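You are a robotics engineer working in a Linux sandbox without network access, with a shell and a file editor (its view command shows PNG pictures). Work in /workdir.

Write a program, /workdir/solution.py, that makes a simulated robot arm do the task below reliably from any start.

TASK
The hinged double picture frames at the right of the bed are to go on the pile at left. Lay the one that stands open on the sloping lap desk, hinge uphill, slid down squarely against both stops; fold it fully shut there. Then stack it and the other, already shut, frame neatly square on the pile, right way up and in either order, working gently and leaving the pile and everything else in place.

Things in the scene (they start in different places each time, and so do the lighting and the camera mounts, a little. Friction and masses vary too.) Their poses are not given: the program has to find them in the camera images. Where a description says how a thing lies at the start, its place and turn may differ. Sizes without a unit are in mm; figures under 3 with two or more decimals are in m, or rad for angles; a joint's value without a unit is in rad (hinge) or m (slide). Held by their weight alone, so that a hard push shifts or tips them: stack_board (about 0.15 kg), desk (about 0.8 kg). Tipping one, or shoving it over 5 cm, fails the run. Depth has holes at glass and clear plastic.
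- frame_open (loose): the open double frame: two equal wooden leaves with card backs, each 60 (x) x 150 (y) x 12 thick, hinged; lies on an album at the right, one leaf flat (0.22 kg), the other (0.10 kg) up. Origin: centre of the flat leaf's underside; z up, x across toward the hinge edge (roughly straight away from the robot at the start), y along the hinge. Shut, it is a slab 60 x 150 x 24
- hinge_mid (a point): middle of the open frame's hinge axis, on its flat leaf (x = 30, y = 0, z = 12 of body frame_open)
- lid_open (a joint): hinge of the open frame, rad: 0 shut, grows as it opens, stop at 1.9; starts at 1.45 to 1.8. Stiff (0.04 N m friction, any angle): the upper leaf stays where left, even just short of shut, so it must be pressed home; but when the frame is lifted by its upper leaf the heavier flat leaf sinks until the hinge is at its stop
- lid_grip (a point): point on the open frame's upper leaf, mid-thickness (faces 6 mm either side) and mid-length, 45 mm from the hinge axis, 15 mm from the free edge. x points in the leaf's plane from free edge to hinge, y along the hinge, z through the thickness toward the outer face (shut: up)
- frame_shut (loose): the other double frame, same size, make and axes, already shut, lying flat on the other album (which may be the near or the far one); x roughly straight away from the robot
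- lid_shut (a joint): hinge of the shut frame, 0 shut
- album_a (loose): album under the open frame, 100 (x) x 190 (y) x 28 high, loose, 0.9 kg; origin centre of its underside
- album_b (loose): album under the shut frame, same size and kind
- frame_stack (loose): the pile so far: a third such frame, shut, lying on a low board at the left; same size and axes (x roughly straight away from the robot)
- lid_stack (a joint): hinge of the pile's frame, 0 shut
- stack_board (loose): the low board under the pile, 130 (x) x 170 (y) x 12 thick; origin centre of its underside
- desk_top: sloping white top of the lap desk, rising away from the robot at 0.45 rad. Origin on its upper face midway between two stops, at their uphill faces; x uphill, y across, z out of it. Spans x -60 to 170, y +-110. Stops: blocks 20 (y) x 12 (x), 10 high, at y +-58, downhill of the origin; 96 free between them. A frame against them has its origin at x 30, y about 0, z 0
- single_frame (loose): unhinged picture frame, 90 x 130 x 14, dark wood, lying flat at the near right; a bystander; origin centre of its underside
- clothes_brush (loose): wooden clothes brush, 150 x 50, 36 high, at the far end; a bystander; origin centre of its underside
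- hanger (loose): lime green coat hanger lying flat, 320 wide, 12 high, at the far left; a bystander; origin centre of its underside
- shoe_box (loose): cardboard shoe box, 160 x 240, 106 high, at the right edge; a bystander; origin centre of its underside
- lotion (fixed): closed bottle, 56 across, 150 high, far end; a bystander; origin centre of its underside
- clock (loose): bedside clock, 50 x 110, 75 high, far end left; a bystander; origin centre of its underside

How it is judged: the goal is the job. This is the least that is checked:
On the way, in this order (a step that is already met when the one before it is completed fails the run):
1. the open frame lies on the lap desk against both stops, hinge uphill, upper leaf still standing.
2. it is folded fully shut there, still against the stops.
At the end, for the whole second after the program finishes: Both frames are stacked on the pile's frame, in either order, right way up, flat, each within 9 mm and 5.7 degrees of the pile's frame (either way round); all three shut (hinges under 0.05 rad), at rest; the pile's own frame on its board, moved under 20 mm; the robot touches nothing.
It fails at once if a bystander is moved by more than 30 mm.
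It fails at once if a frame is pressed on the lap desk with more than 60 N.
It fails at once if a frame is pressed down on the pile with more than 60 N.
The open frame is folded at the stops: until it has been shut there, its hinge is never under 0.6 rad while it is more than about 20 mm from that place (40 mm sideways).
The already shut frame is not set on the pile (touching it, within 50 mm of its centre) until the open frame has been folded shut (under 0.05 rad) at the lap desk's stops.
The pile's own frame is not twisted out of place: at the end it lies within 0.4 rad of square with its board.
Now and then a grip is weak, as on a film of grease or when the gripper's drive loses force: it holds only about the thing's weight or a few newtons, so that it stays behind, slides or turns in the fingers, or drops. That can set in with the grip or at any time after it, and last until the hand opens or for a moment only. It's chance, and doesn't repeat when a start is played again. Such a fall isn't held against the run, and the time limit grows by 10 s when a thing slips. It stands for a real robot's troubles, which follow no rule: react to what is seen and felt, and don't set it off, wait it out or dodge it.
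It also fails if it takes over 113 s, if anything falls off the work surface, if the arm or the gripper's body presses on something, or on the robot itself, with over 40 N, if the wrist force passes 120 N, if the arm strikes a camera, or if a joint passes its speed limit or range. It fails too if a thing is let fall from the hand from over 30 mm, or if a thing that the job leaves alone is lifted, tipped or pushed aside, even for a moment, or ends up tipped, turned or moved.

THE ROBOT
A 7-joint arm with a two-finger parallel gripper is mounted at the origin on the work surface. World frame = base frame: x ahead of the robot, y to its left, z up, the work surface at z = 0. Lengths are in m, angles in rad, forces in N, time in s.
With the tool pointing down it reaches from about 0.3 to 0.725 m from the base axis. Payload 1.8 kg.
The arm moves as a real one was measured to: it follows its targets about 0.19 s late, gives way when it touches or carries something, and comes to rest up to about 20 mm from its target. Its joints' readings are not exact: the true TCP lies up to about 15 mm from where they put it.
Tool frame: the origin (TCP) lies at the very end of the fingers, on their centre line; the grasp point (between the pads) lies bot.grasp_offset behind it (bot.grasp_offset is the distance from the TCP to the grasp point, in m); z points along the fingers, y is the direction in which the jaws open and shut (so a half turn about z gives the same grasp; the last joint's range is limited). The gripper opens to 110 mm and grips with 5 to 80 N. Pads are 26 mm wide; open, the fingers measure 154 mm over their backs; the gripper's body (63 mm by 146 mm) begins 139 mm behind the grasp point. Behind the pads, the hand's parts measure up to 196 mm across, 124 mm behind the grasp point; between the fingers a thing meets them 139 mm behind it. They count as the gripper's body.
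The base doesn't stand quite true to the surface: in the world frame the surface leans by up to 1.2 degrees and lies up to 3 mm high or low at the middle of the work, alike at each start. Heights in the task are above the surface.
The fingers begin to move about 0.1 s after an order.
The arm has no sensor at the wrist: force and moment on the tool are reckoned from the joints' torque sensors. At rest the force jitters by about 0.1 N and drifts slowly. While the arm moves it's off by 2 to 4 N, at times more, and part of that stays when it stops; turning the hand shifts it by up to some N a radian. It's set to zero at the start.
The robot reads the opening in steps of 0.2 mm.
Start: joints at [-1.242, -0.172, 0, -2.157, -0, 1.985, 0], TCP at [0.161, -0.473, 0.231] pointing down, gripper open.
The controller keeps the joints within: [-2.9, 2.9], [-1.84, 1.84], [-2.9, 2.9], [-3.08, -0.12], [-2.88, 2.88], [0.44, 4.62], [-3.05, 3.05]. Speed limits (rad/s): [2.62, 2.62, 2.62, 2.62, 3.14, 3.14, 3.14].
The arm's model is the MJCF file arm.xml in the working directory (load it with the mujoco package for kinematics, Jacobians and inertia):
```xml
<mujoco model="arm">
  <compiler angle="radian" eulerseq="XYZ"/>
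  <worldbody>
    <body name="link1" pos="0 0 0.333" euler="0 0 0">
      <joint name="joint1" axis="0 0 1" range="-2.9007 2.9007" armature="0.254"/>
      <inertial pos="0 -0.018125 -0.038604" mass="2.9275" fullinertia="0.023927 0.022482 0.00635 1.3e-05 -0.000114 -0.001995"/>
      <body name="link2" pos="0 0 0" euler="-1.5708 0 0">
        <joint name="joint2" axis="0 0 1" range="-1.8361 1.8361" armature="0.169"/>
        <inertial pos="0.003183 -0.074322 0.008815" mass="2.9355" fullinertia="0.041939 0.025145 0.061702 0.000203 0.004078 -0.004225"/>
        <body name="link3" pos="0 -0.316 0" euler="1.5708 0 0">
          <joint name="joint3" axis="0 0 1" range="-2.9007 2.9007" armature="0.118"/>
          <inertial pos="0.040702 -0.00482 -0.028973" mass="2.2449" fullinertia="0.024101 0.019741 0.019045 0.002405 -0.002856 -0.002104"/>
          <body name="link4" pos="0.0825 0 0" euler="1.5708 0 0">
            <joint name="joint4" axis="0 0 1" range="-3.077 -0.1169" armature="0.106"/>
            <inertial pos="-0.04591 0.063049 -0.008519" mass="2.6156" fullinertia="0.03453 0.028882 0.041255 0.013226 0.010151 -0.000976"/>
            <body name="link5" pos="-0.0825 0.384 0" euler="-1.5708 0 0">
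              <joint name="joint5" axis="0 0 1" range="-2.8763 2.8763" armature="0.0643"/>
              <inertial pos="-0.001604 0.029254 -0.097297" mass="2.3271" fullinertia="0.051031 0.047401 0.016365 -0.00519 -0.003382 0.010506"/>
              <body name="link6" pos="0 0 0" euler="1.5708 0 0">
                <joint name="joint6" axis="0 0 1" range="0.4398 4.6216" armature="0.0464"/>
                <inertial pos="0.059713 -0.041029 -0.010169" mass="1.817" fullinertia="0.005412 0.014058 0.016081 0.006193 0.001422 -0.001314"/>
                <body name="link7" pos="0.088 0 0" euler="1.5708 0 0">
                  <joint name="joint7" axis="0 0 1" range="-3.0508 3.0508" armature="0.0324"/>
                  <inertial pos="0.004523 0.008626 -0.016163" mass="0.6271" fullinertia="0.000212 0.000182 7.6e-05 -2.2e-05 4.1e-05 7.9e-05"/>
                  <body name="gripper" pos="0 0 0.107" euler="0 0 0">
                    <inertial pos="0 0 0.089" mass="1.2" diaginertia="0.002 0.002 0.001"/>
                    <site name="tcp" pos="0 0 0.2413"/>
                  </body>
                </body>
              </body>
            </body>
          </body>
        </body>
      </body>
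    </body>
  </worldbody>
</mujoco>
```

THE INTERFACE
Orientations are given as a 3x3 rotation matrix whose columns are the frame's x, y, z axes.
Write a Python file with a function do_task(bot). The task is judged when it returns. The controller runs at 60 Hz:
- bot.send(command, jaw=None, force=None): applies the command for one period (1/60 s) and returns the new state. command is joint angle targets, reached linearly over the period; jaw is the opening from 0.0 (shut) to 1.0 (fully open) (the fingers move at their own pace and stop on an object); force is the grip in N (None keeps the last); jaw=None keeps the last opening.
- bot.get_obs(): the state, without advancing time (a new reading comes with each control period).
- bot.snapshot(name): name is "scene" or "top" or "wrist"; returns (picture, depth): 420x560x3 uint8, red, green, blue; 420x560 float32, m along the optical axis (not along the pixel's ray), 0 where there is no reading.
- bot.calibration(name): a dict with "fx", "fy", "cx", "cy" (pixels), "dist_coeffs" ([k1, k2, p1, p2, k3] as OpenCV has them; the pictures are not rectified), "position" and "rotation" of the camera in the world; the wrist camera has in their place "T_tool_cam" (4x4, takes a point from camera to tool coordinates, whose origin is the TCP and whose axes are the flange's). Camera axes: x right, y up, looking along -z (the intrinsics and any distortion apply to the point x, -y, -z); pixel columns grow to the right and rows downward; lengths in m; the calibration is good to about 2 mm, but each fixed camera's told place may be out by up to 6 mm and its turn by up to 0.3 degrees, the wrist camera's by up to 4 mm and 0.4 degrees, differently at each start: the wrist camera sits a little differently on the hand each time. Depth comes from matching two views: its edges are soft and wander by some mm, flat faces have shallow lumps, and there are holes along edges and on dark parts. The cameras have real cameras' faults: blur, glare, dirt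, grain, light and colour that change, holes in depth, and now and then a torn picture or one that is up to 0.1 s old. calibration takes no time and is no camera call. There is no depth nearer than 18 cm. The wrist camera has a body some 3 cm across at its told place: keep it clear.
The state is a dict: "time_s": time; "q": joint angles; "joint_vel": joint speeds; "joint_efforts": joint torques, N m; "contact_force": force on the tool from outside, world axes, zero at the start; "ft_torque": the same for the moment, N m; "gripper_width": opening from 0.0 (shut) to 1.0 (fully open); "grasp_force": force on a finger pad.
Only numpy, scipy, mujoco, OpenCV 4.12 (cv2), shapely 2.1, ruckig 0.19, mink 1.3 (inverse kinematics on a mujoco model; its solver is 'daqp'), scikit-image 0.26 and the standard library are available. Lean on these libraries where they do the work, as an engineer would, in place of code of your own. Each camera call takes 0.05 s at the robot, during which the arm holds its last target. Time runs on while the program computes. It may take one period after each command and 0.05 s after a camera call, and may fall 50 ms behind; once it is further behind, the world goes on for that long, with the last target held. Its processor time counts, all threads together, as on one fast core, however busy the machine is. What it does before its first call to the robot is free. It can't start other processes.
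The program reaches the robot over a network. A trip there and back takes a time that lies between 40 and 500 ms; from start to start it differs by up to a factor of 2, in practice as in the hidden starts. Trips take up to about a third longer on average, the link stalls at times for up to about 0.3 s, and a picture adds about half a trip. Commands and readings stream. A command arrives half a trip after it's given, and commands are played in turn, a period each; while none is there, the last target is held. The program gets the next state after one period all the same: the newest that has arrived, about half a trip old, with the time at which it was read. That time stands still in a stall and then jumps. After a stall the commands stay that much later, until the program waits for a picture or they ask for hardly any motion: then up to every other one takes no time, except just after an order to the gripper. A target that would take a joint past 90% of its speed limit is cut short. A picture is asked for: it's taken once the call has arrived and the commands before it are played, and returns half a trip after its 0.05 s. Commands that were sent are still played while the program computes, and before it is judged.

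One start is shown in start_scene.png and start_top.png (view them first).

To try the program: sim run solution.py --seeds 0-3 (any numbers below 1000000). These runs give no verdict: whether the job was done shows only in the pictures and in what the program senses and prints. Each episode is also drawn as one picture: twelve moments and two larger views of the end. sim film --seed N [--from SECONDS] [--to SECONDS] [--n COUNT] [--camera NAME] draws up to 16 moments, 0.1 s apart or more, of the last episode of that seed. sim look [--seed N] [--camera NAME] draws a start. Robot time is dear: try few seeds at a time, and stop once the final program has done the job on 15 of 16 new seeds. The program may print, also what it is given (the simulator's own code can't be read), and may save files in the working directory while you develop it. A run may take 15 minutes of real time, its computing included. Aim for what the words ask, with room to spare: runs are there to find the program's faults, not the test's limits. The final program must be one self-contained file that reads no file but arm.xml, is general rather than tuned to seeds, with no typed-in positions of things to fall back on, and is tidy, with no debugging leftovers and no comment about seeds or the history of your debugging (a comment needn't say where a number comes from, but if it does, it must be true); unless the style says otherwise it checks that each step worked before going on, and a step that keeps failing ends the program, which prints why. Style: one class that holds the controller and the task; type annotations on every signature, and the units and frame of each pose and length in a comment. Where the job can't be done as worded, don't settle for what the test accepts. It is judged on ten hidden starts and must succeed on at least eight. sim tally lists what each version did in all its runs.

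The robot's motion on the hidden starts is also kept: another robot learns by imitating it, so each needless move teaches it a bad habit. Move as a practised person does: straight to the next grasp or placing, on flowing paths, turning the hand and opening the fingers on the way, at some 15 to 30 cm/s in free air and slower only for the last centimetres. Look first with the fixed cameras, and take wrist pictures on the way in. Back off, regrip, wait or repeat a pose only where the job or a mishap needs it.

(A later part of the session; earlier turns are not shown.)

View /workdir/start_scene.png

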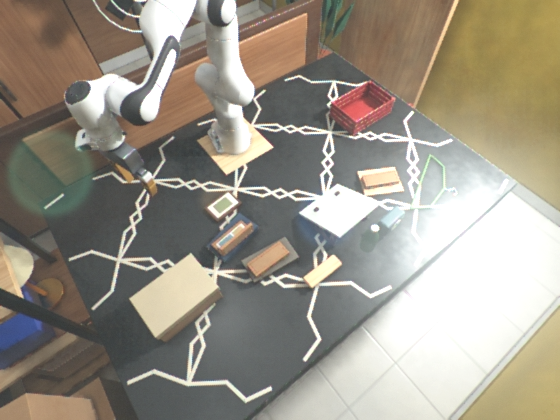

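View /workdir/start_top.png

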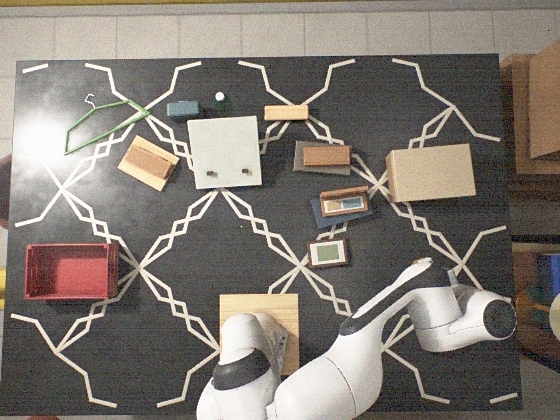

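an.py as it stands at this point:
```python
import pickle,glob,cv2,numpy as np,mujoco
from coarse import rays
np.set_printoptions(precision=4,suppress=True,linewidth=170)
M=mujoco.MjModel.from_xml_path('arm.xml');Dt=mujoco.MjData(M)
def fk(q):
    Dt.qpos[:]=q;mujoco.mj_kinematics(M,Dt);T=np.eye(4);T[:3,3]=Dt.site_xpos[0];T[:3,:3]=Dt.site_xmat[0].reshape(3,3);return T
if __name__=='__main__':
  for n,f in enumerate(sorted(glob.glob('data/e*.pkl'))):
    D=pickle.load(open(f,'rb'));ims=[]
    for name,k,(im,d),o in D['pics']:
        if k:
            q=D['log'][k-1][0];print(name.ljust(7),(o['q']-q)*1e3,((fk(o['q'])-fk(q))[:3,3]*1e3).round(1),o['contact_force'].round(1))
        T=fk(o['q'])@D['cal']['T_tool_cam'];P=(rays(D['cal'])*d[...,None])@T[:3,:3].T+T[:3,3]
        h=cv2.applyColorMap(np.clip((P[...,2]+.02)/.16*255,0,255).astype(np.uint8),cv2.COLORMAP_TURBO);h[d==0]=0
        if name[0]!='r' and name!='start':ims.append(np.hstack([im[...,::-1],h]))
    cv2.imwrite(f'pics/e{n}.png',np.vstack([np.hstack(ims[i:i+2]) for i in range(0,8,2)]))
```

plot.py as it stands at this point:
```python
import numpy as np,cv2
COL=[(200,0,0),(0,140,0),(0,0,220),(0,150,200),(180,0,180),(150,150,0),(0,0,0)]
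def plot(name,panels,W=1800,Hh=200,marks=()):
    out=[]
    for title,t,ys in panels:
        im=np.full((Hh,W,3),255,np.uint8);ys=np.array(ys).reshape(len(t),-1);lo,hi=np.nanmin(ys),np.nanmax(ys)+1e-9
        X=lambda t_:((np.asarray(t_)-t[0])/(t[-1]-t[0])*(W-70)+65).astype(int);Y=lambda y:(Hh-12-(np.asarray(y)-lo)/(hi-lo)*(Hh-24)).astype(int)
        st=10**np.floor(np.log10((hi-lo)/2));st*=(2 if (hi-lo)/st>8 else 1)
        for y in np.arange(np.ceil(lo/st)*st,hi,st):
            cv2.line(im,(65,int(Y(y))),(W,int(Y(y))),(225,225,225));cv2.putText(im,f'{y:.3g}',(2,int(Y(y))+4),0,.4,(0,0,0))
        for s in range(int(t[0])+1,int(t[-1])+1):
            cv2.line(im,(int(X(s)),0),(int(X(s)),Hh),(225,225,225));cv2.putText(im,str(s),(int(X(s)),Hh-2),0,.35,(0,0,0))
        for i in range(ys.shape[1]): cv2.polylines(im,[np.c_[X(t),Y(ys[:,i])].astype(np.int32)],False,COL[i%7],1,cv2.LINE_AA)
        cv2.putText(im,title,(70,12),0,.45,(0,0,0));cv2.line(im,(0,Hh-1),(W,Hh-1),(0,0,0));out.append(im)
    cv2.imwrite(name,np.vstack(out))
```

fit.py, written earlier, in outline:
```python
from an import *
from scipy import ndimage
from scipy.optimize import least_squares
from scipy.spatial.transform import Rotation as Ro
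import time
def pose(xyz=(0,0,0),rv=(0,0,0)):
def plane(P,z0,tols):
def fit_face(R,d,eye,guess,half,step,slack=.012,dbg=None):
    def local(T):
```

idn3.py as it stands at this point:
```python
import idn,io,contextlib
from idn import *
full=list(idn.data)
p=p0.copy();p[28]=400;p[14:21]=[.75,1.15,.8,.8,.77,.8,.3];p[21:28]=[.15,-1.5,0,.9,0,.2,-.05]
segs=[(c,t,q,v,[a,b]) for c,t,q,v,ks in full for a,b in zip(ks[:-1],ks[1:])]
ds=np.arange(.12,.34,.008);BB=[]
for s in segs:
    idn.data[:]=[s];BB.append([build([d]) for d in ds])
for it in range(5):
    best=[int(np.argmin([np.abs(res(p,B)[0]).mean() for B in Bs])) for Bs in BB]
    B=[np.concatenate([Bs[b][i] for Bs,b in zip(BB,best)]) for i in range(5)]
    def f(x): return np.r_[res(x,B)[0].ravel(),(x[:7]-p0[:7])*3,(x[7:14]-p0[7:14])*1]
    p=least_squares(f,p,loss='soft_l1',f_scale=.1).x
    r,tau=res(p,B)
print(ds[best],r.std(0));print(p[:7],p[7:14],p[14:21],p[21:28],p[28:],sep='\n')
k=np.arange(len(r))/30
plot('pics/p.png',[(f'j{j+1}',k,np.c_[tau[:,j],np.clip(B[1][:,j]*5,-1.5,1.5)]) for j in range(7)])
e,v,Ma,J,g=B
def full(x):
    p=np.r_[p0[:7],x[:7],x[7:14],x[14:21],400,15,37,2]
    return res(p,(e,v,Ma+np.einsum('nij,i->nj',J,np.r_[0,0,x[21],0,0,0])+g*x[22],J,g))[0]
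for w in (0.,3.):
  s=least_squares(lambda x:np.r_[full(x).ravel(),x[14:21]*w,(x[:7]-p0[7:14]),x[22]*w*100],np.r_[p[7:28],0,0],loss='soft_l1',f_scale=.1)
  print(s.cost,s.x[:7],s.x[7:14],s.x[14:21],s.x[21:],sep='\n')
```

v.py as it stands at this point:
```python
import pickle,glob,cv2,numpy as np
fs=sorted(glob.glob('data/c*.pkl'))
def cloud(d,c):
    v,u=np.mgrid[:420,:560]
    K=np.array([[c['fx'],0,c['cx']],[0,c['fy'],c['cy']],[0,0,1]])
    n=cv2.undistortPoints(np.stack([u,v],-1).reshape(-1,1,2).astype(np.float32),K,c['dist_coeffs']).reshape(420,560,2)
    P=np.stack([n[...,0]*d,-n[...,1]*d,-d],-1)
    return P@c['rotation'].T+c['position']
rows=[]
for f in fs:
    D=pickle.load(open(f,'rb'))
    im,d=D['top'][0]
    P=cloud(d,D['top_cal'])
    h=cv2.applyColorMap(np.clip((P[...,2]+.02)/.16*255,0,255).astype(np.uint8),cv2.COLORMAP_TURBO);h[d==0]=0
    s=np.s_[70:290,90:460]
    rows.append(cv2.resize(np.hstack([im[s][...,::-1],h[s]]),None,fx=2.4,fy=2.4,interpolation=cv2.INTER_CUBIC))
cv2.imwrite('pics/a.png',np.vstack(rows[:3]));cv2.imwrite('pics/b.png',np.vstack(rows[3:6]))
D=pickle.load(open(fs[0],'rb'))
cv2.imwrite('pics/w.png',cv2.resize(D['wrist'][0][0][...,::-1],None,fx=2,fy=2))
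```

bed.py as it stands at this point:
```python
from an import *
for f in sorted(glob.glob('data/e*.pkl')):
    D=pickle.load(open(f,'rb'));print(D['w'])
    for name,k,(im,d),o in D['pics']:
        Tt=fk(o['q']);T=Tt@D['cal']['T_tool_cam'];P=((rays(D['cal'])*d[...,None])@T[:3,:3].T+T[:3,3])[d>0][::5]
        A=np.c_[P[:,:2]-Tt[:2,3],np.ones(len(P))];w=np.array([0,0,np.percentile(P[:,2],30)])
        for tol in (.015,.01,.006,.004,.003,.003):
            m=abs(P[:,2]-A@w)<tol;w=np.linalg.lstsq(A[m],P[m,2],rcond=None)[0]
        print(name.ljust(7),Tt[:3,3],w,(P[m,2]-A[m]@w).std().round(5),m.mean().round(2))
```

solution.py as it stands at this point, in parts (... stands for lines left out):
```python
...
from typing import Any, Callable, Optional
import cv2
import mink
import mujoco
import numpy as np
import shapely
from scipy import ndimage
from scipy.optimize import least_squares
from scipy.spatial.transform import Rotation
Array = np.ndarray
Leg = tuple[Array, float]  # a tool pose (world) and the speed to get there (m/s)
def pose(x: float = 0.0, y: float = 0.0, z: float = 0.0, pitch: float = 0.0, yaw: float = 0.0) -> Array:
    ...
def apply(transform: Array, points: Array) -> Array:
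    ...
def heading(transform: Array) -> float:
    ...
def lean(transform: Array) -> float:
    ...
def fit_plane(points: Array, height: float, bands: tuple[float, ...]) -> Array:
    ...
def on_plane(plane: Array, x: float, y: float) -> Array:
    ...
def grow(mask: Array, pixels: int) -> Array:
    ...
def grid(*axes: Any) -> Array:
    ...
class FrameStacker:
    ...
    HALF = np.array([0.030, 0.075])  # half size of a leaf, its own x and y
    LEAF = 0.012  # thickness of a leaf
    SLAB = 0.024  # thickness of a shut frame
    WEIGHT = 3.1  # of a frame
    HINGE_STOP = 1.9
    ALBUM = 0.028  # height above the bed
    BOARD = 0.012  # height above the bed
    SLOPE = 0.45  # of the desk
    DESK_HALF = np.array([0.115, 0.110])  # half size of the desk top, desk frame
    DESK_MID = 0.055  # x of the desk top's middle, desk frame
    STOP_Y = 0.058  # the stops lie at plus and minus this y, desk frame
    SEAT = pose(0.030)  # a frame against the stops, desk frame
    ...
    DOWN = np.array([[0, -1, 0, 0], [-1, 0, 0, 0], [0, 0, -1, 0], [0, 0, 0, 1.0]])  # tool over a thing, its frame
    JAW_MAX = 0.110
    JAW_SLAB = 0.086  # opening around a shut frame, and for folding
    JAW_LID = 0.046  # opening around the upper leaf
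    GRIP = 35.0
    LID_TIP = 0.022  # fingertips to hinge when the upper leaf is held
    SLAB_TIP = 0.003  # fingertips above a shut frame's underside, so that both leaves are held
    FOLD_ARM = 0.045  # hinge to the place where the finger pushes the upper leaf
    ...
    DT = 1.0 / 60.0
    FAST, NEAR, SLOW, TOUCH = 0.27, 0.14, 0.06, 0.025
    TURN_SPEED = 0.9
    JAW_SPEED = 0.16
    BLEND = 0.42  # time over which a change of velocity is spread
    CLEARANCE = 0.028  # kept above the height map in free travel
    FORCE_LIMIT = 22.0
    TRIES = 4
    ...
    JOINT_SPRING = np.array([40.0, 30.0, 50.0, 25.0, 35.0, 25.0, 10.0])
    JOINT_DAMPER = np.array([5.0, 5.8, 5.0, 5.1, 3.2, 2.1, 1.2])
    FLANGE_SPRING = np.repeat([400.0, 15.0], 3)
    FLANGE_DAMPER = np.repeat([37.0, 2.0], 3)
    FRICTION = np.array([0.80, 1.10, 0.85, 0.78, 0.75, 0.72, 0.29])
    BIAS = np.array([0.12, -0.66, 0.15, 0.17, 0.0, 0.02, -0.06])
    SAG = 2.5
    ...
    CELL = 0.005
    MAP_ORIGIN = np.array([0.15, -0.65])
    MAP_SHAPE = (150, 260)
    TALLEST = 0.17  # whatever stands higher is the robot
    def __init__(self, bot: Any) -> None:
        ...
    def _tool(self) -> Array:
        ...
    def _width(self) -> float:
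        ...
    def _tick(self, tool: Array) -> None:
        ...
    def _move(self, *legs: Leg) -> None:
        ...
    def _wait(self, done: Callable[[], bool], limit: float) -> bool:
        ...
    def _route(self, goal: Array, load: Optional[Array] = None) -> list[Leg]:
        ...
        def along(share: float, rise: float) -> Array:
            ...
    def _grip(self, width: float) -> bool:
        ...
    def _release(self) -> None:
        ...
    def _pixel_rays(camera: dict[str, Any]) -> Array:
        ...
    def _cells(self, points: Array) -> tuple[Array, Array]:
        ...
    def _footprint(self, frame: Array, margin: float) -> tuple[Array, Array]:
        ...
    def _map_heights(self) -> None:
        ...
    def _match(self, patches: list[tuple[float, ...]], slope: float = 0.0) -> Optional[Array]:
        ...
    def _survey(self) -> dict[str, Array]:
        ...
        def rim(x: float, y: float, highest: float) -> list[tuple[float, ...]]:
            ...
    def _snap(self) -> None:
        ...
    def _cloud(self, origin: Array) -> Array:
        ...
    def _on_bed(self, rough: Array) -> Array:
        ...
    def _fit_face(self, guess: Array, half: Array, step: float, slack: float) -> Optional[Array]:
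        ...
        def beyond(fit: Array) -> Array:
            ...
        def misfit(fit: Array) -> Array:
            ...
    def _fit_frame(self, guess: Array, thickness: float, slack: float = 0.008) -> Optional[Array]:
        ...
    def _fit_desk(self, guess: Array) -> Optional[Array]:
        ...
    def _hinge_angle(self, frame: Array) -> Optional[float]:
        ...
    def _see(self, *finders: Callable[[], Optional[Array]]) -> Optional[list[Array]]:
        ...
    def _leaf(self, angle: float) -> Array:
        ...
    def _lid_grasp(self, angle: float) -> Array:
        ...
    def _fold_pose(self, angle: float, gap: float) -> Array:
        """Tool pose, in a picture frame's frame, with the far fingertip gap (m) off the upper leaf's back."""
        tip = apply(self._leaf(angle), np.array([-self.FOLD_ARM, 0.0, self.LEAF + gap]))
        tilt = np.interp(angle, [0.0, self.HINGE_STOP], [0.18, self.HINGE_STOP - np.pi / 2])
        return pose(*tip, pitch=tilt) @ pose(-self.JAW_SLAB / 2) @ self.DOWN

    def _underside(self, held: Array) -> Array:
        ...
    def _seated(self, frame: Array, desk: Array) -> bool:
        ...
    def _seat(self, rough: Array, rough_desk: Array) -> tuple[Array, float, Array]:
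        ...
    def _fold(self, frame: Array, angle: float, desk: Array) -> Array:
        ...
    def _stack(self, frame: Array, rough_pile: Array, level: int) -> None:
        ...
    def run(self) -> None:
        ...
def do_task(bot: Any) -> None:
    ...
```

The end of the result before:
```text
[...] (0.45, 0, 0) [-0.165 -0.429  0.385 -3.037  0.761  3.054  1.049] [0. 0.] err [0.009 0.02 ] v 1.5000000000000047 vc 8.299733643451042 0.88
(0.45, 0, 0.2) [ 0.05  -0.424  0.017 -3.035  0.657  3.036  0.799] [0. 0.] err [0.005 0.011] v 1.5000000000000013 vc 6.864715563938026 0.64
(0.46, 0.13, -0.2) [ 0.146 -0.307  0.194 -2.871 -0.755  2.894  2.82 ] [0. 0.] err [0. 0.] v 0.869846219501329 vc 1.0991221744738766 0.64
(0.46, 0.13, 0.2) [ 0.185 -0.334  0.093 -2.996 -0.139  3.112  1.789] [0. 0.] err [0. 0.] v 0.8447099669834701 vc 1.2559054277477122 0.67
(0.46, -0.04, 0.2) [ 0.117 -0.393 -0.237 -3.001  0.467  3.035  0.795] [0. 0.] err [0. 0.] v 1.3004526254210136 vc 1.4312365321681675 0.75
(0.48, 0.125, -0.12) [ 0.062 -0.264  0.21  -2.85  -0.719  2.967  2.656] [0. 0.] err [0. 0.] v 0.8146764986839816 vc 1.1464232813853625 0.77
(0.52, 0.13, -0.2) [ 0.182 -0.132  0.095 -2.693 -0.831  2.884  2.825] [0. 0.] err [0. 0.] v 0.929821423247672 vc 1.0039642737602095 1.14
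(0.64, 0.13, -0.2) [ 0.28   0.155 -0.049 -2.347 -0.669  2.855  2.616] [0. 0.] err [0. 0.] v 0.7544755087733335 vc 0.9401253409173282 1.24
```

```bash
cd /workdir; sed -i 's/\[0.18, self.HINGE_STOP/[0.25, self.HINGE_STOP/' solution.py; cat > go.sh <<'E'
#!/bin/bash
cat solution.py harness.py $2 > dev.py; sim run dev.py --seeds $1
E
chmod +x go.sh; ./go.sh 0
cat > tr.py <<'E'
import sys
from an import *
from plot import plot
from scipy.spatial.transform import Rotation as Ro
def load(f):
    D=pickle.load(open(f,'rb'));L=D['log']
    D['t']=np.array([l[1]['time_s'] for l in L]);D['T']=np.array([fk(l[1]['q']) for l in L]);D['G']=np.array([l[3] for l in L]);return D
if __name__=='__main__':
    f=sys.argv[1] if len(sys.argv)>1 else sorted(glob.glob('data/r*.pkl'))[-1]
    D=load(f);L=D['log'];T,G=D['T'],D['G'];k=np.arange(len(L))/60
    e=[np.abs(T[d:,:3,3]-G[:len(G)-d,:3,3]).mean() for d in range(1,30)];d=int(np.argmin(e))+1;print('delay',d,'T',D['t'][-1],[round(p[1]/60,1) for p in D['pics']])
    Gd=np.concatenate([G[:1].repeat(d,0),G[:-d]])
    E=np.clip((T-Gd)[:,:3,3]*1e3,-12,12);Er=Ro.from_matrix(T[:,:3,:3]@Gd[:,:3,:3].transpose(0,2,1)).as_rotvec()
    plot('pics/p.png',[('xyz',k,T[:,:3,3]),('err mm',k,E),('rot err',k,np.clip(Er,-.04,.04)),('F',k,[l[1]['contact_force'] for l in L]),('w,gf',k,[(l[1]['gripper_width']*110,l[1]['grasp_force']) for l in L]),('speed',k,np.linalg.norm(np.gradient(G[:,:3,3],axis=0),axis=1)*60)],W=2000,Hh=240)
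    ims=[]
    for name,kk,(im,dp),o in D['pics']:
        if name!='wrist':continue
        Tc=fk(o['q'])@D['cal']['T_tool_cam'];P=(rays(D['cal'])*dp[...,None])@Tc[:3,:3].T+Tc[:3,3]
        h=cv2.applyColorMap(np.clip((P[...,2]+.01)/.17*255,0,255).astype(np.uint8),cv2.COLORMAP_TURBO);h[dp==0]=0
        ims.append(cv2.resize(np.hstack([im[...,::-1],h]),None,fx=.6,fy=.6,interpolation=cv2.INTER_AREA))
    while len(ims)%3:ims.append(ims[0]*0)
    cv2.imwrite('pics/w.png',np.vstack([np.hstack(ims[i:i+3]) for i in range(0,len(ims),3)]))
E
python tr.py
```

View /workdir/pics/p.png

View /workdir/pics/w.png

```text
seed 0: ran (33.59 s, 1.12 s of it while the program computed)
  peaks (forces smoothed over 0.04 s; joint_speed as a share of its limit): {'wrist_N': 10.74, 'joint_speed': 0.41}
  printed:
    DBG open [ 0.4076 -0.3109  0.0296] -0.024643077019089896 1.6400000000000015
    DBG grip True 0.010246425339366516 35.524837374687195
    DBG held [-0.6  3.8 -2.9] [ 0.    -0.013  0.002]
    DBG seated [-0.3  0.8] [30.3 -4.2 -1.6] 0.004
    DBG seat True 1.8850000000000013
    DBG seated [0.8 0.8] [30.8 -3.9 -0.4] 0.002
    DBG fold True
    DBG grip True 0.057772398190045246 29.345327558585268
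    DBG held [-1.6  0.6 -0.2] [ 0.008 -0.001 -0.003]
    DBG top [0.5191 0.3566 0.0217] -0.013452810248682064
    DBG placed [ 1.  -1.2 -2. ] [ 0.001 -0.01  -0.001]
    DBG grip True 0.057772398190045246 26.723110247660742
    DBG held [-1.4  0.4 -2.1] [ 0.002 -0.    -0.002]
    DBG top [0.5202 0.3557 0.0457] -0.026366943784504285
    DBG placed [ 1.4 -1.2 -2. ] [ 0.    -0.019 -0.   ]
    data/r23088429.pkl
seed 0 drawn, picture: /workdir/pics/film_9_0.png
1 run
delay 14 T 31.75 [0.0, 1.7, 5.4, 8.0, 11.1, 14.3, 17.3, 20.0, 24.9, 27.9]
```

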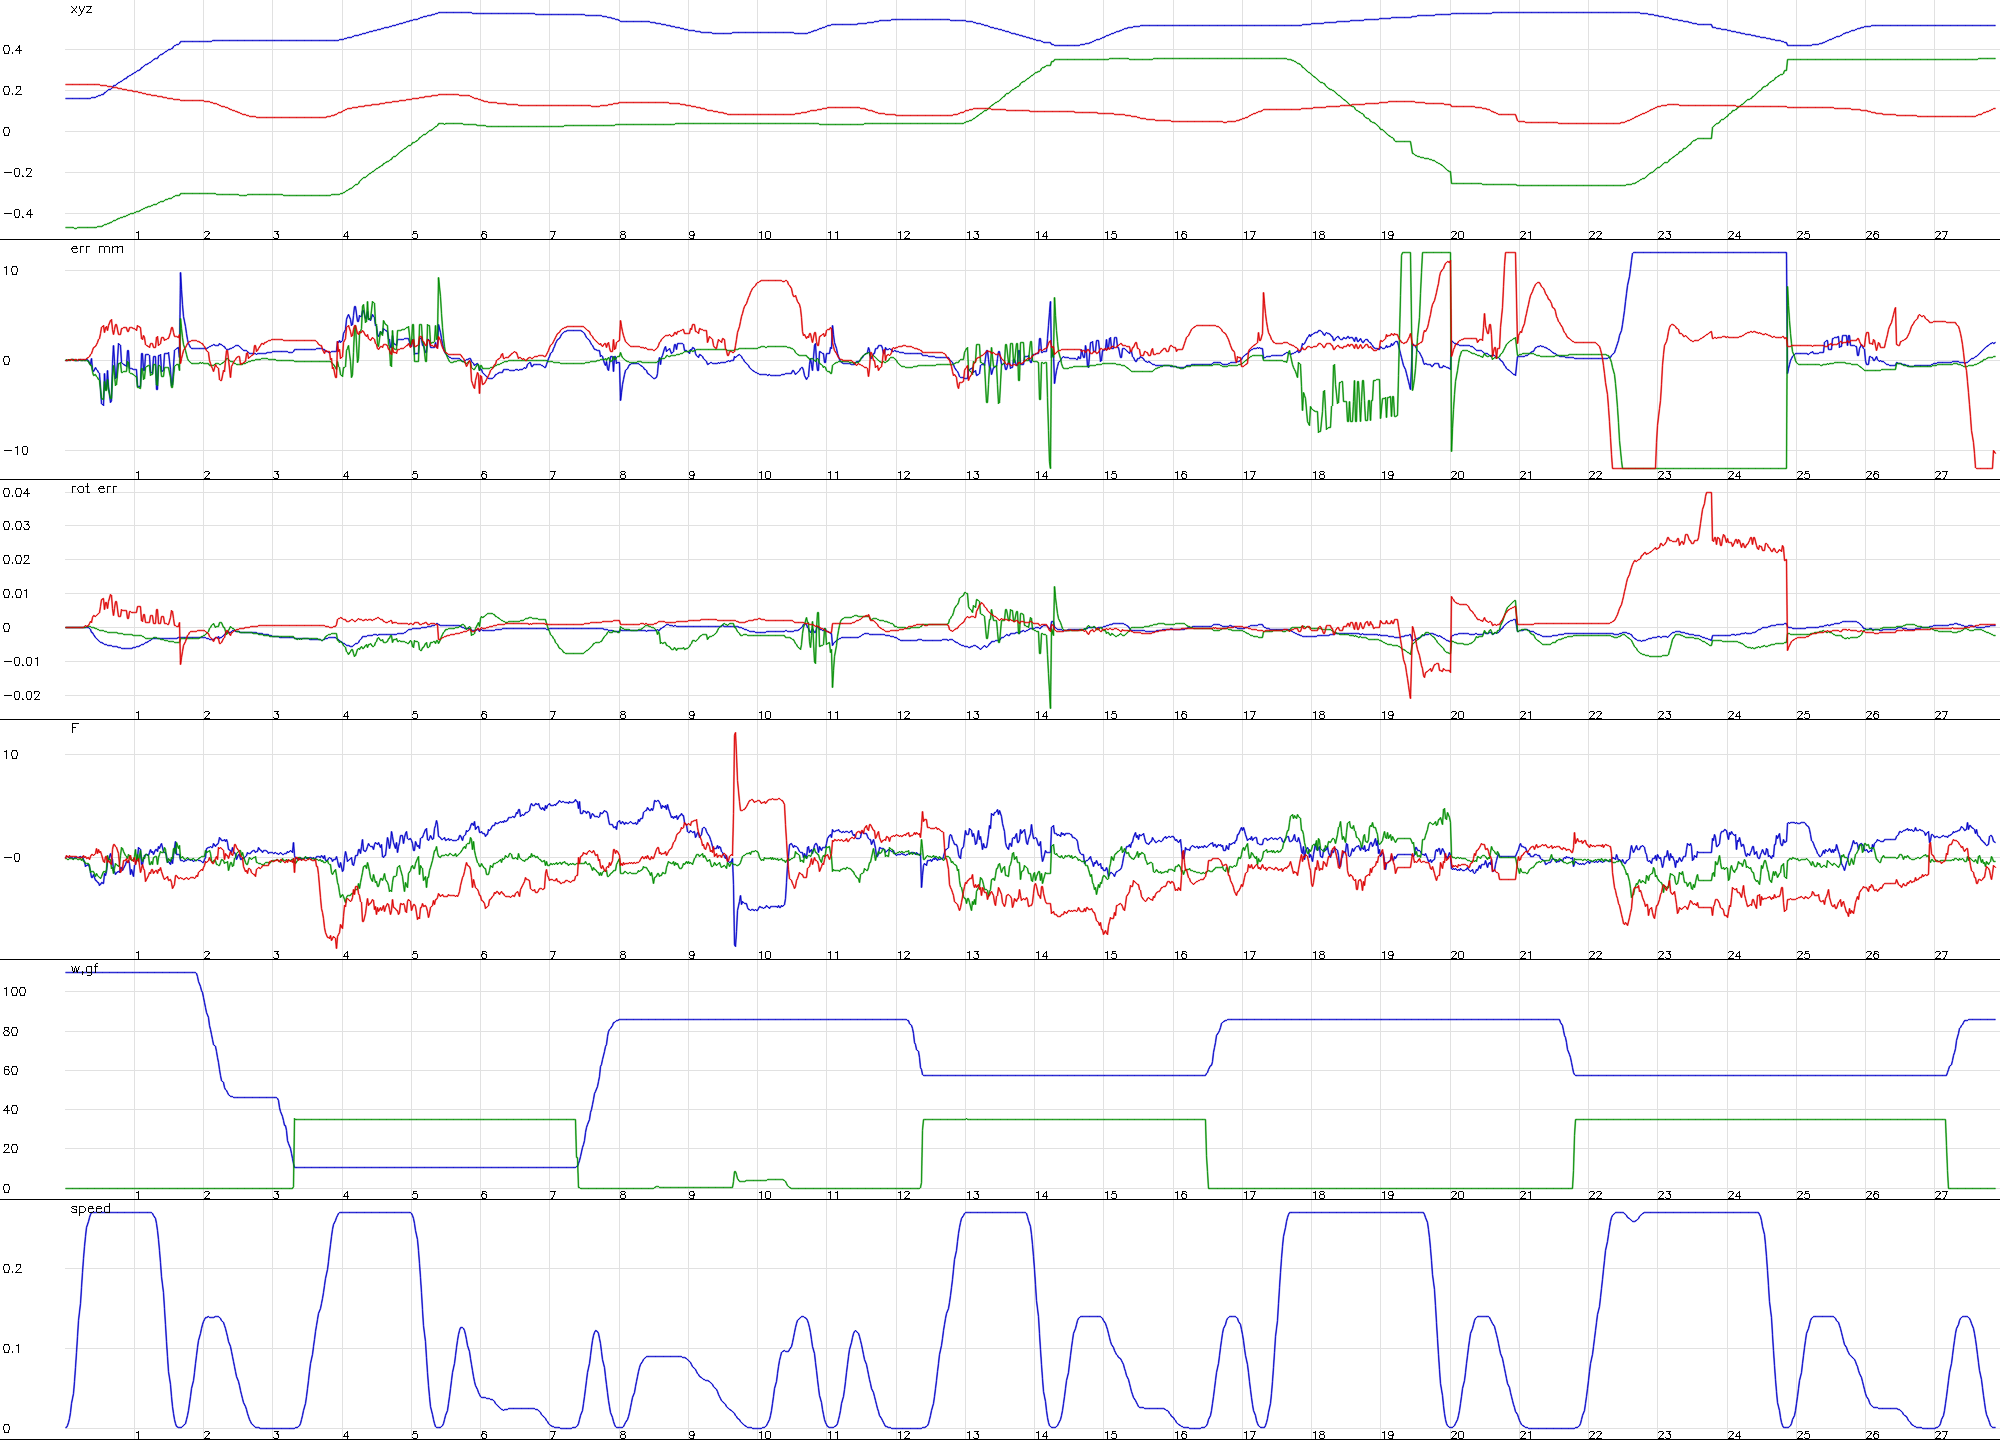

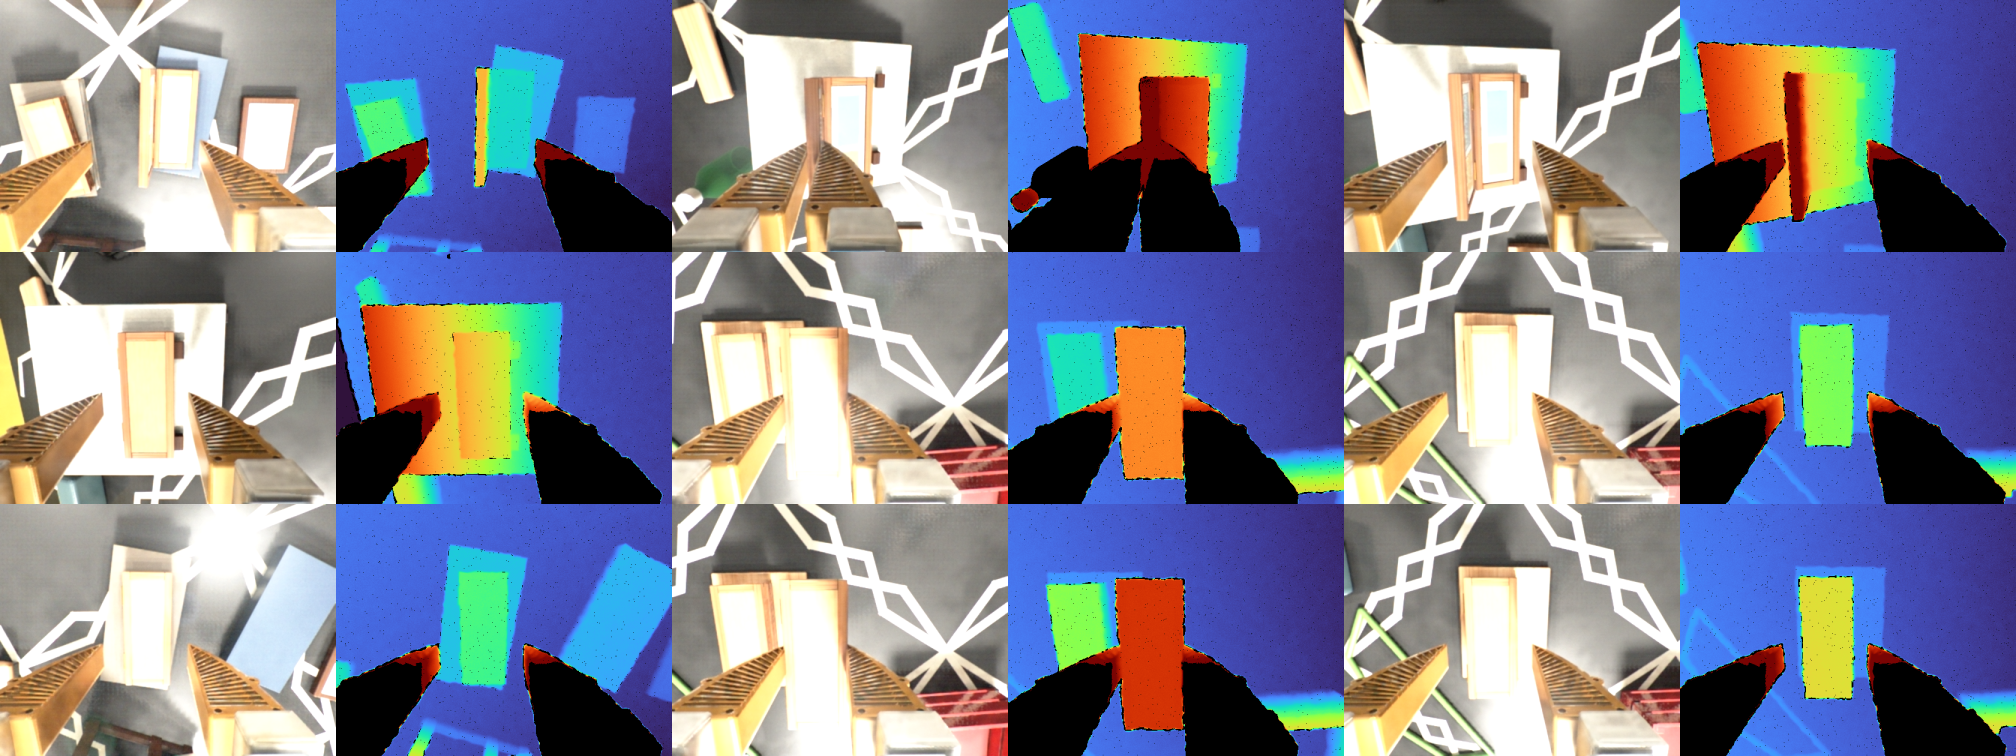

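View /workdir/pics/film_9_0.png

```bash
cd /workdir; ./go.sh 1-4; sim tally
```

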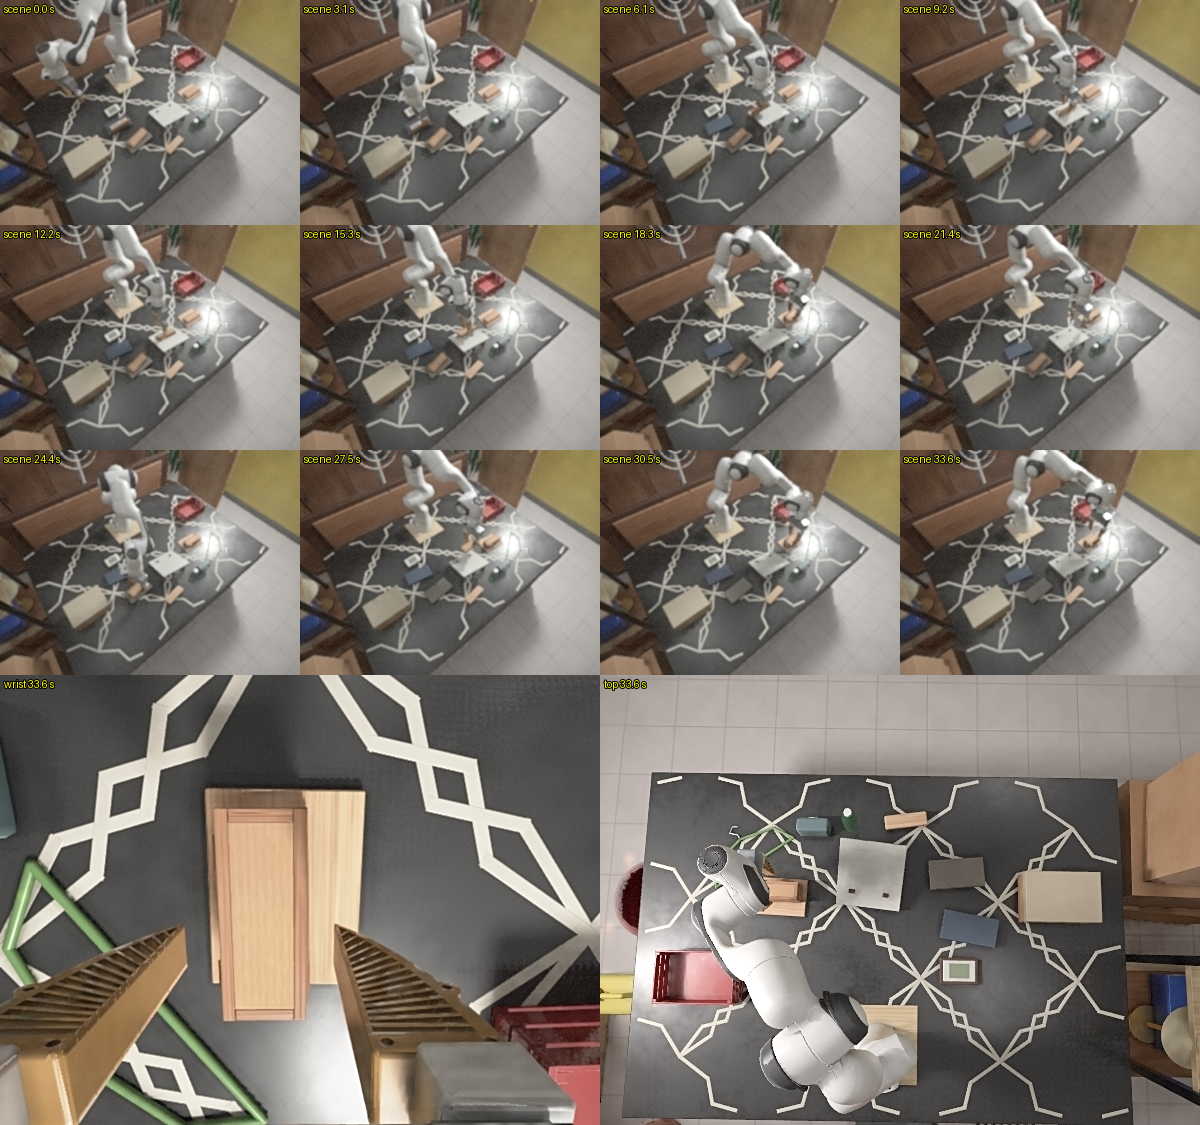

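```text
seed 1: ran (14.33 s, 0.71 s of it while the program computed)
  peaks (forces smoothed over 0.04 s; joint_speed as a share of its limit): {'wrist_N': 13.29, 'joint_speed': 0.24}
  printed:
    DBG open [ 0.5699 -0.2386  0.0319] -0.09298265732691488 1.585000000000001
    DBG grip True 0.010900452488687784 23.653463091080056
    DBG held [ 2.4  3.2 -3.4] [ 0.002  0.001 -0.001]
    DBG seated [-0.4 -0. ] [29.8 -4.7 -1.7] 0.002
    DBG seat True 1.8800000000000014
    Traceback (most recent call last):
      File "/workdir/dev.py", line 602, in do_task
        r.fs=FrameStacker(r);r.fs.run()
                             ~~~~~~~~^^
      File "/workdir/dev.py", line 572, in run
        frame = self._fold(*self._seat(rough["open"], rough["desk"]))
      File "/workdir/dev.py", line 533, in _fold
        self._move(*legs, (frame @ self._fold_pose(0.0, -0.007), self.TOUCH))
        ~~~~~~~~~~^^^^^^^^^^^^^^^^^^^^^^^^^^^^^^^^^^^^^^^^^^^^^^^^^^^^^^^^^^^
      File "/workdir/dev.py", line 231, in _move
        raise RuntimeError("the hand ran into something")
    RuntimeError: the hand ran into something
    
    data/r23131889.pkl
seed 2: ran (34.28 s, 1.11 s of it while the program computed)
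  peaks (forces smoothed over 0.04 s; joint_speed as a share of its limit): {'wrist_N': 13.1, 'joint_speed': 0.45}
  printed:
    DBG open [ 0.3421 -0.3191  0.0258] -0.5709323307613178 1.670000000000001
    DBG grip True 0.010246425339366516 35.04478839610542
    DBG held [-0.9  3.  -2.5] [-0.003 -0.003 -0.003]
    DBG seated [ 0.  -0.4] [29.8 -3.5 -1.6] 0.007
    DBG seat True 1.8900000000000015
    DBG seated [0.7 0.4] [30.5 -2.9 -0.3] 0.001
    DBG fold True
    DBG grip True 0.05755438914027151 34.97887262844081
    DBG held [-1.5  0.8 -0.1] [ 0.007  0.001 -0.003]
    DBG top [0.4362 0.3114 0.0162] 0.28035852555265145
    DBG placed [ 1.1 -1.3 -1.4] [-0.001 -0.005 -0.005]
    DBG grip True 0.057772398190045246 30.32061883256233
    DBG held [-1.3  1.2 -1.8] [ 0.002  0.002 -0.002]
    DBG top [0.4381 0.31   0.04  ] 0.26864790913799097
    DBG placed [ 1.5 -1.4 -1.1] [ 0.002 -0.015 -0.004]
    data/r23169104.pkl
seed 3: ran (34.87 s, 1.33 s of it while the program computed)
  peaks (forces smoothed over 0.04 s; joint_speed as a share of its limit): {'wrist_N': 12.71, 'joint_speed': 0.31}
  printed:
    DBG open [ 0.5095 -0.3595  0.0325] 0.10221471688577351 1.670000000000001
    DBG grip True 0.010246425339366516 35.0696887114907
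    DBG held [ 0.5  3.6 -3.4] [ 0.002 -0.013  0.006]
    DBG seated [ 0.3 -0.2] [30.  -5.3 -1.8] 0.002
    DBG seat True 1.8800000000000014
    DBG seated [0.6 0.8] [30.7 -5.3 -0.5] 0.003
    DBG fold True
    DBG grip True 0.057772398190045246 29.45447288672881
    DBG held [-0.3  1.   0.4] [ 0.003 -0.006 -0.003]
    DBG top [0.4014 0.3364 0.0206] 0.05240587311235561
    DBG placed [ 1.3 -0.5 -1.7] [ 0.001 -0.003  0.001]
    DBG grip True 0.057772398190045246 24.89011999155423
    DBG held [-0.2  1.1 -2.3] [ 0.002 -0.003  0.002]
    DBG top [0.4016 0.3363 0.0443] 0.05172354943266336
    DBG placed [ 1.6 -0.3 -1.3] [ 0.002 -0.01  -0.004]
    data/r23169349.pkl
seed 4: ran (32.65 s, 1.03 s of it while the program computed)
  peaks (forces smoothed over 0.04 s; joint_speed as a share of its limit): {'wrist_N': 12.26, 'joint_speed': 0.49}
  printed:
    DBG open [ 0.44   -0.376   0.0262] -0.4174599182547419 1.7400000000000013
    DBG grip True 0.010682443438914028 32.33271899600368
    DBG held [-0.1  2.9 -2.7] [-0.001 -0.006  0.016]
    DBG seated [-0.8 -1.3] [29.  -4.  -1.7] 0.003
    DBG seat True 1.9
    DBG seated [0.8 0.5] [30.6 -3.5 -0.4] 0.002
    DBG fold True
    DBG grip True 0.057772398190045246 33.48054446571496
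    DBG held [-0.5  0.2 -0.9] [-0.001  0.001 -0.004]
    DBG top [0.604  0.2222 0.0177] 0.056627760558416555
    DBG placed [ 0.7 -1.9 -1.7] [-0.001 -0.007 -0.003]
    DBG grip True 0.057772398190045246 30.218581261869986
    DBG held [-0.5  0.8 -6.5] [-0.009 -0.003 -0.002]
    DBG top [0.6045 0.2206 0.0417] 0.058066962920103986
    DBG placed [ 1.2 -1.3 -1.7] [-0.001 -0.014  0.001]
    data/r23168414.pkl
seed 1 drawn, picture: /workdir/pics/film_13_1.png
seed 2 drawn, picture: /workdir/pics/film_13_2.png
seed 3 drawn, picture: /workdir/pics/film_13_3.png
seed 4 drawn, picture: /workdir/pics/film_13_4.png
4 run
version 1, cap.py: 6 runs, on seeds 0-5; peak wrist force 0 N, highest fall 0 mm, largest shift of a thing to be left alone 0 mm
version 2, exp.py: 2 runs, on seeds 0-1; peak wrist force 1 N, highest fall 0 mm, largest shift of a thing to be left alone 0 mm
version 3, dev.py: 5 runs, on seeds 0-4; peak wrist force 13 N, highest fall 0 mm, largest shift of a thing to be left alone 0 mm
The program as it stands hasn't run.
```

```bash
cd /workdir; cp solution.py v1.py; cat > cal.py <<'E'
import io,contextlib,sys
from an import *
import v1,coarse,fit
from v1 import *
class Rp:
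    def __init__(s,D): s.D=D;s.k=0;s.p=0;s.o=D['pics'][0][3]
    def calibration(s,n): return s.D['cal' if n=='wrist' else 'top']
    def get_obs(s): return s.o
    def snapshot(s,n):
        p=s.D['pics'][s.p];s.p+=1;s.o=p[3];s.k=p[1];return p[2]
    def send(s,*a):
        s.o=s.D['log'][min(s.k,len(s.D['log'])-1)][1];s.k+=1;return s.o
runs=[]
for f in sorted(glob.glob('data/r*.pkl')):
    D=pickle.load(open(f,'rb'));b=Rp(D);F=FrameStacker(b);V=[];fits=[]
    os_,of,osv=F._snap,F._fit_face,F._survey
    def snap():
        os_();V.append(dict(q=F.state['q'],bed=np.linalg.inv(F.eye)@on_plane(F.bed,*F.eye[:2,3]),fits=[]))
    def ff(*a):
        r=of(*a);V[-1]['fits'].append(np.linalg.inv(F.eye)@r);return r
    top={}
    def sv():
        r=osv();top.update(r);top['bed']=F.bed;return r
    F._snap,F._fit_face,F._survey=snap,ff,sv
    try:
        with contextlib.redirect_stdout(io.StringIO()): F.run()
    except Exception as e: print(e)
    obs=[]
    for (i,j),n in {(0,0):'open',(1,1):'desk',(2,1):'desk',(3,1):'desk',(4,1):'pile',(5,0):'f1',(7,1):'f1',(6,0):'shut'}.items():
        if i<len(V): obs.append((i,n,V[i]['fits'][j]))
    top['desk']=top['desk']@pose(.055)
    runs.append(dict(V=V,obs=obs,top=top,C=D['cal']['T_tool_cam']));print(top['bed'])
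for f in sorted(glob.glob('data/e*.pkl')):
    D=pickle.load(open(f,'rb'));R=rays(D['cal']);V=[];obs=[]
    for name,k,(im,d),o in D['pics'][:10]:
        Tt=fk(o['q']);eye=Tt@D['cal']['T_tool_cam'];P=apply(eye,R*d[...,None])[d>0][::5]
        w=fit_plane(P,np.percentile(P[:,2],30),(.015,.01,.006,.004,.003,.003))
        V.append(dict(q=o['q'],bed=np.linalg.inv(eye)@on_plane(w,*eye[:2,3])))
        if name=='start':continue
        kind=name.strip('2') if name.strip('2') in D['F'] else 'pile';x,y,yaw=D['F'][kind]
        z,half,step,tilt={'open':(.04,(.03,.075),.012,0),'shut':(.052,(.03,.075),.024,0),'pile':(.036,(.03,.075),.024,0),'desk':(.0875,(.115,.11),.03,.45)}[kind]
        T,q=fit.fit_face(R,d,eye,pose(x,y,z+.006,-tilt,yaw),np.array(half),step,.009);obs.append((len(V)-1,kind,np.linalg.inv(eye)@T))
    runs.append(dict(V=V,obs=obs,top={k:pose(*v[:2],yaw=v[2]) for k,v in D['F'].items()},C=D['cal']['T_tool_cam']))
pickle.dump(runs,open('runs.pkl','wb'))
E
python cal.py
cat > cal2.py <<'E'
from an import *
from v1 import heading
from fit import pose as P6
from scipy.optimize import least_squares
runs=pickle.load(open('runs.pkl','rb'))
for r in runs:
    for v in r['V']:
        Dt.qpos[:]=v['q'];mujoco.mj_forward(M,Dt);v['g']=Dt.qfrc_bias.copy()
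def res(x,mode,show=False):
    dq,fl,bed,cc=x[:7],x[7:14],x[14:17],x[17:23];out={k:[] for k in('n','h','rel','yaw','top','topyaw','pr')}
    for i,r in enumerate(runs):
        c=x[23+6*i:29+6*i];out['pr']+=list(c/np.repeat([.0017,.003],3))
        C=P6(cc[:3],cc[3:])@r['C']@P6(c[:3],c[3:])
        E=[fk(v['q']+dq-fl*v['g']*1e-3)@C for v in r['V']]
        for e,v in zip(E,r['V']):
            B=e@v['bed'];out['n']+=list((-B[:2,2]/B[2,2]-bed[:2])/.002);out['h'].append((B[2,3]-bed@[*B[:2,3],1])/.0007)
        for n in sorted({o[1] for o in r['obs']}):
            W=np.array([np.r_[(E[k]@T)[:3,3],heading(E[k]@T)] for k,m,T in r['obs'] if m==n]);d=W-W.mean(0)
            if len(W)>1: out['rel']+=list(d[:,:3].ravel()/.0006);out['yaw']+=list(d[:,3]/.005)
            if n in r['top']: out['top']+=list((W.mean(0)[:2]-r['top'][n][:2,3])/.008);out['topyaw'].append((W.mean(0)[3]-heading(r['top'][n]))/.025)
    out['pr']+=list(dq/mode[0])+list(fl/mode[1])+list((bed-[.0072,.005,-.0023])/[.002,.002,.002])+list(cc/mode[2]/np.repeat([.002,.005],3))
    if show: print({k:round(float(np.sqrt(np.mean(np.square(v)))),2) for k,v in out.items()});print(dq*1e3,fl,bed,cc*1e3,sep='\n')
    return np.concatenate(list(out.values()))
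for mode in ((1e-6,1e-6,1e-4),(.02,1e-6,1e-4),(.02,.3,1e-4),(.02,.3,1)):
    s=least_squares(res,np.zeros(23+6*len(runs)),args=(mode,),x_scale='jac',max_nfev=12);print(mode,s.cost);res(s.x,mode,True)
print(s.x[23:].reshape(-1,6)*1e3)
E
python cal2.py
```

```text
[ 0.0062  0.0036 -0.0033]
the hand ran into something
[ 0.0075  0.009  -0.0029]
[ 0.0077  0.0064 -0.0017]
[ 0.0077  0.0055 -0.0021]
[ 0.0069 -0.0001 -0.0036]
(1e-06, 1e-06, 0.0001) 1667.2382721649003
{'n': 4.59, 'h': 0.89, 'rel': 2.15, 'yaw': 0.68, 'top': 0.89, 'topyaw': 0.98, 'pr': 1.72}
[ 0.      0.0001  0.     -0.0001  0.0001 -0.0001  0.    ]
[ 0.  0. -0.  0. -0.  0.  0.]
[ 0.0189 -0.0005 -0.005 ]
[-0. -0.  0. -0. -0.  0.]
(0.02, 1e-06, 0.0001) 84.77213492404476
{'n': 0.32, 'h': 0.31, 'rel': 0.7, 'yaw': 0.56, 'top': 0.66, 'topyaw': 1.05, 'pr': 0.71}
[  3.7896   7.5826   3.4243  -0.9954  15.2695 -14.0176  -0.8284]
[ 0.  0. -0.  0. -0. -0.  0.]
[ 0.0092  0.0041 -0.0047]
[ 0. -0. -0. -0.  0. -0.]
(0.02, 0.3, 0.0001) 83.896514026239
{'n': 0.31, 'h': 0.28, 'rel': 0.71, 'yaw': 0.56, 'top': 0.66, 'topyaw': 1.05, 'pr': 0.69}
[  3.7773   6.7695   3.3987   1.4006  15.3703 -13.6545  -0.999 ]
[ 0.      0.0063 -0.0245  0.1424 -0.0119 -0.0117  0.0006]
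[ 0.0092  0.0043 -0.0045]
[ 0. -0. -0. -0.  0. -0.]
(0.02, 0.3, 1) 76.93804331341175
{'n': 0.3, 'h': 0.26, 'rel': 0.68, 'yaw': 0.55, 'top': 0.68, 'topyaw': 1.03, 'pr': 0.6}
[  5.2639   5.4112   3.3958   1.976   15.5631 -14.7086  -0.0816]
[-0.      0.0159  0.0057  0.1542 -0.0165 -0.0065  0.0006]
[ 0.0085  0.0041 -0.0025]
[ 1.666  -1.6454 -1.3656 -2.4048  1.8665 -0.0051]
[[-1.7168  0.8791 -0.3985 -0.2458 -3.0837 -0.411 ]
 [ 0.4905 -0.4279 -0.8371  0.34    0.6661 -0.4163]
 [-0.5416 -0.8654  2.9108  0.3655  0.6043 -0.0301]
 [-0.8605 -0.1138  2.5107 -0.9524  4.7899  2.7959]
 [-0.8033  1.3952 -1.6534  0.4349  0.1609 -0.7832]
 [-0.4234  0.5709 -0.5908  0.3729 -3.692  -0.6111]
 [ 2.6679 -0.496  -0.7012  0.9464  0.6666 -0.9046]]
```

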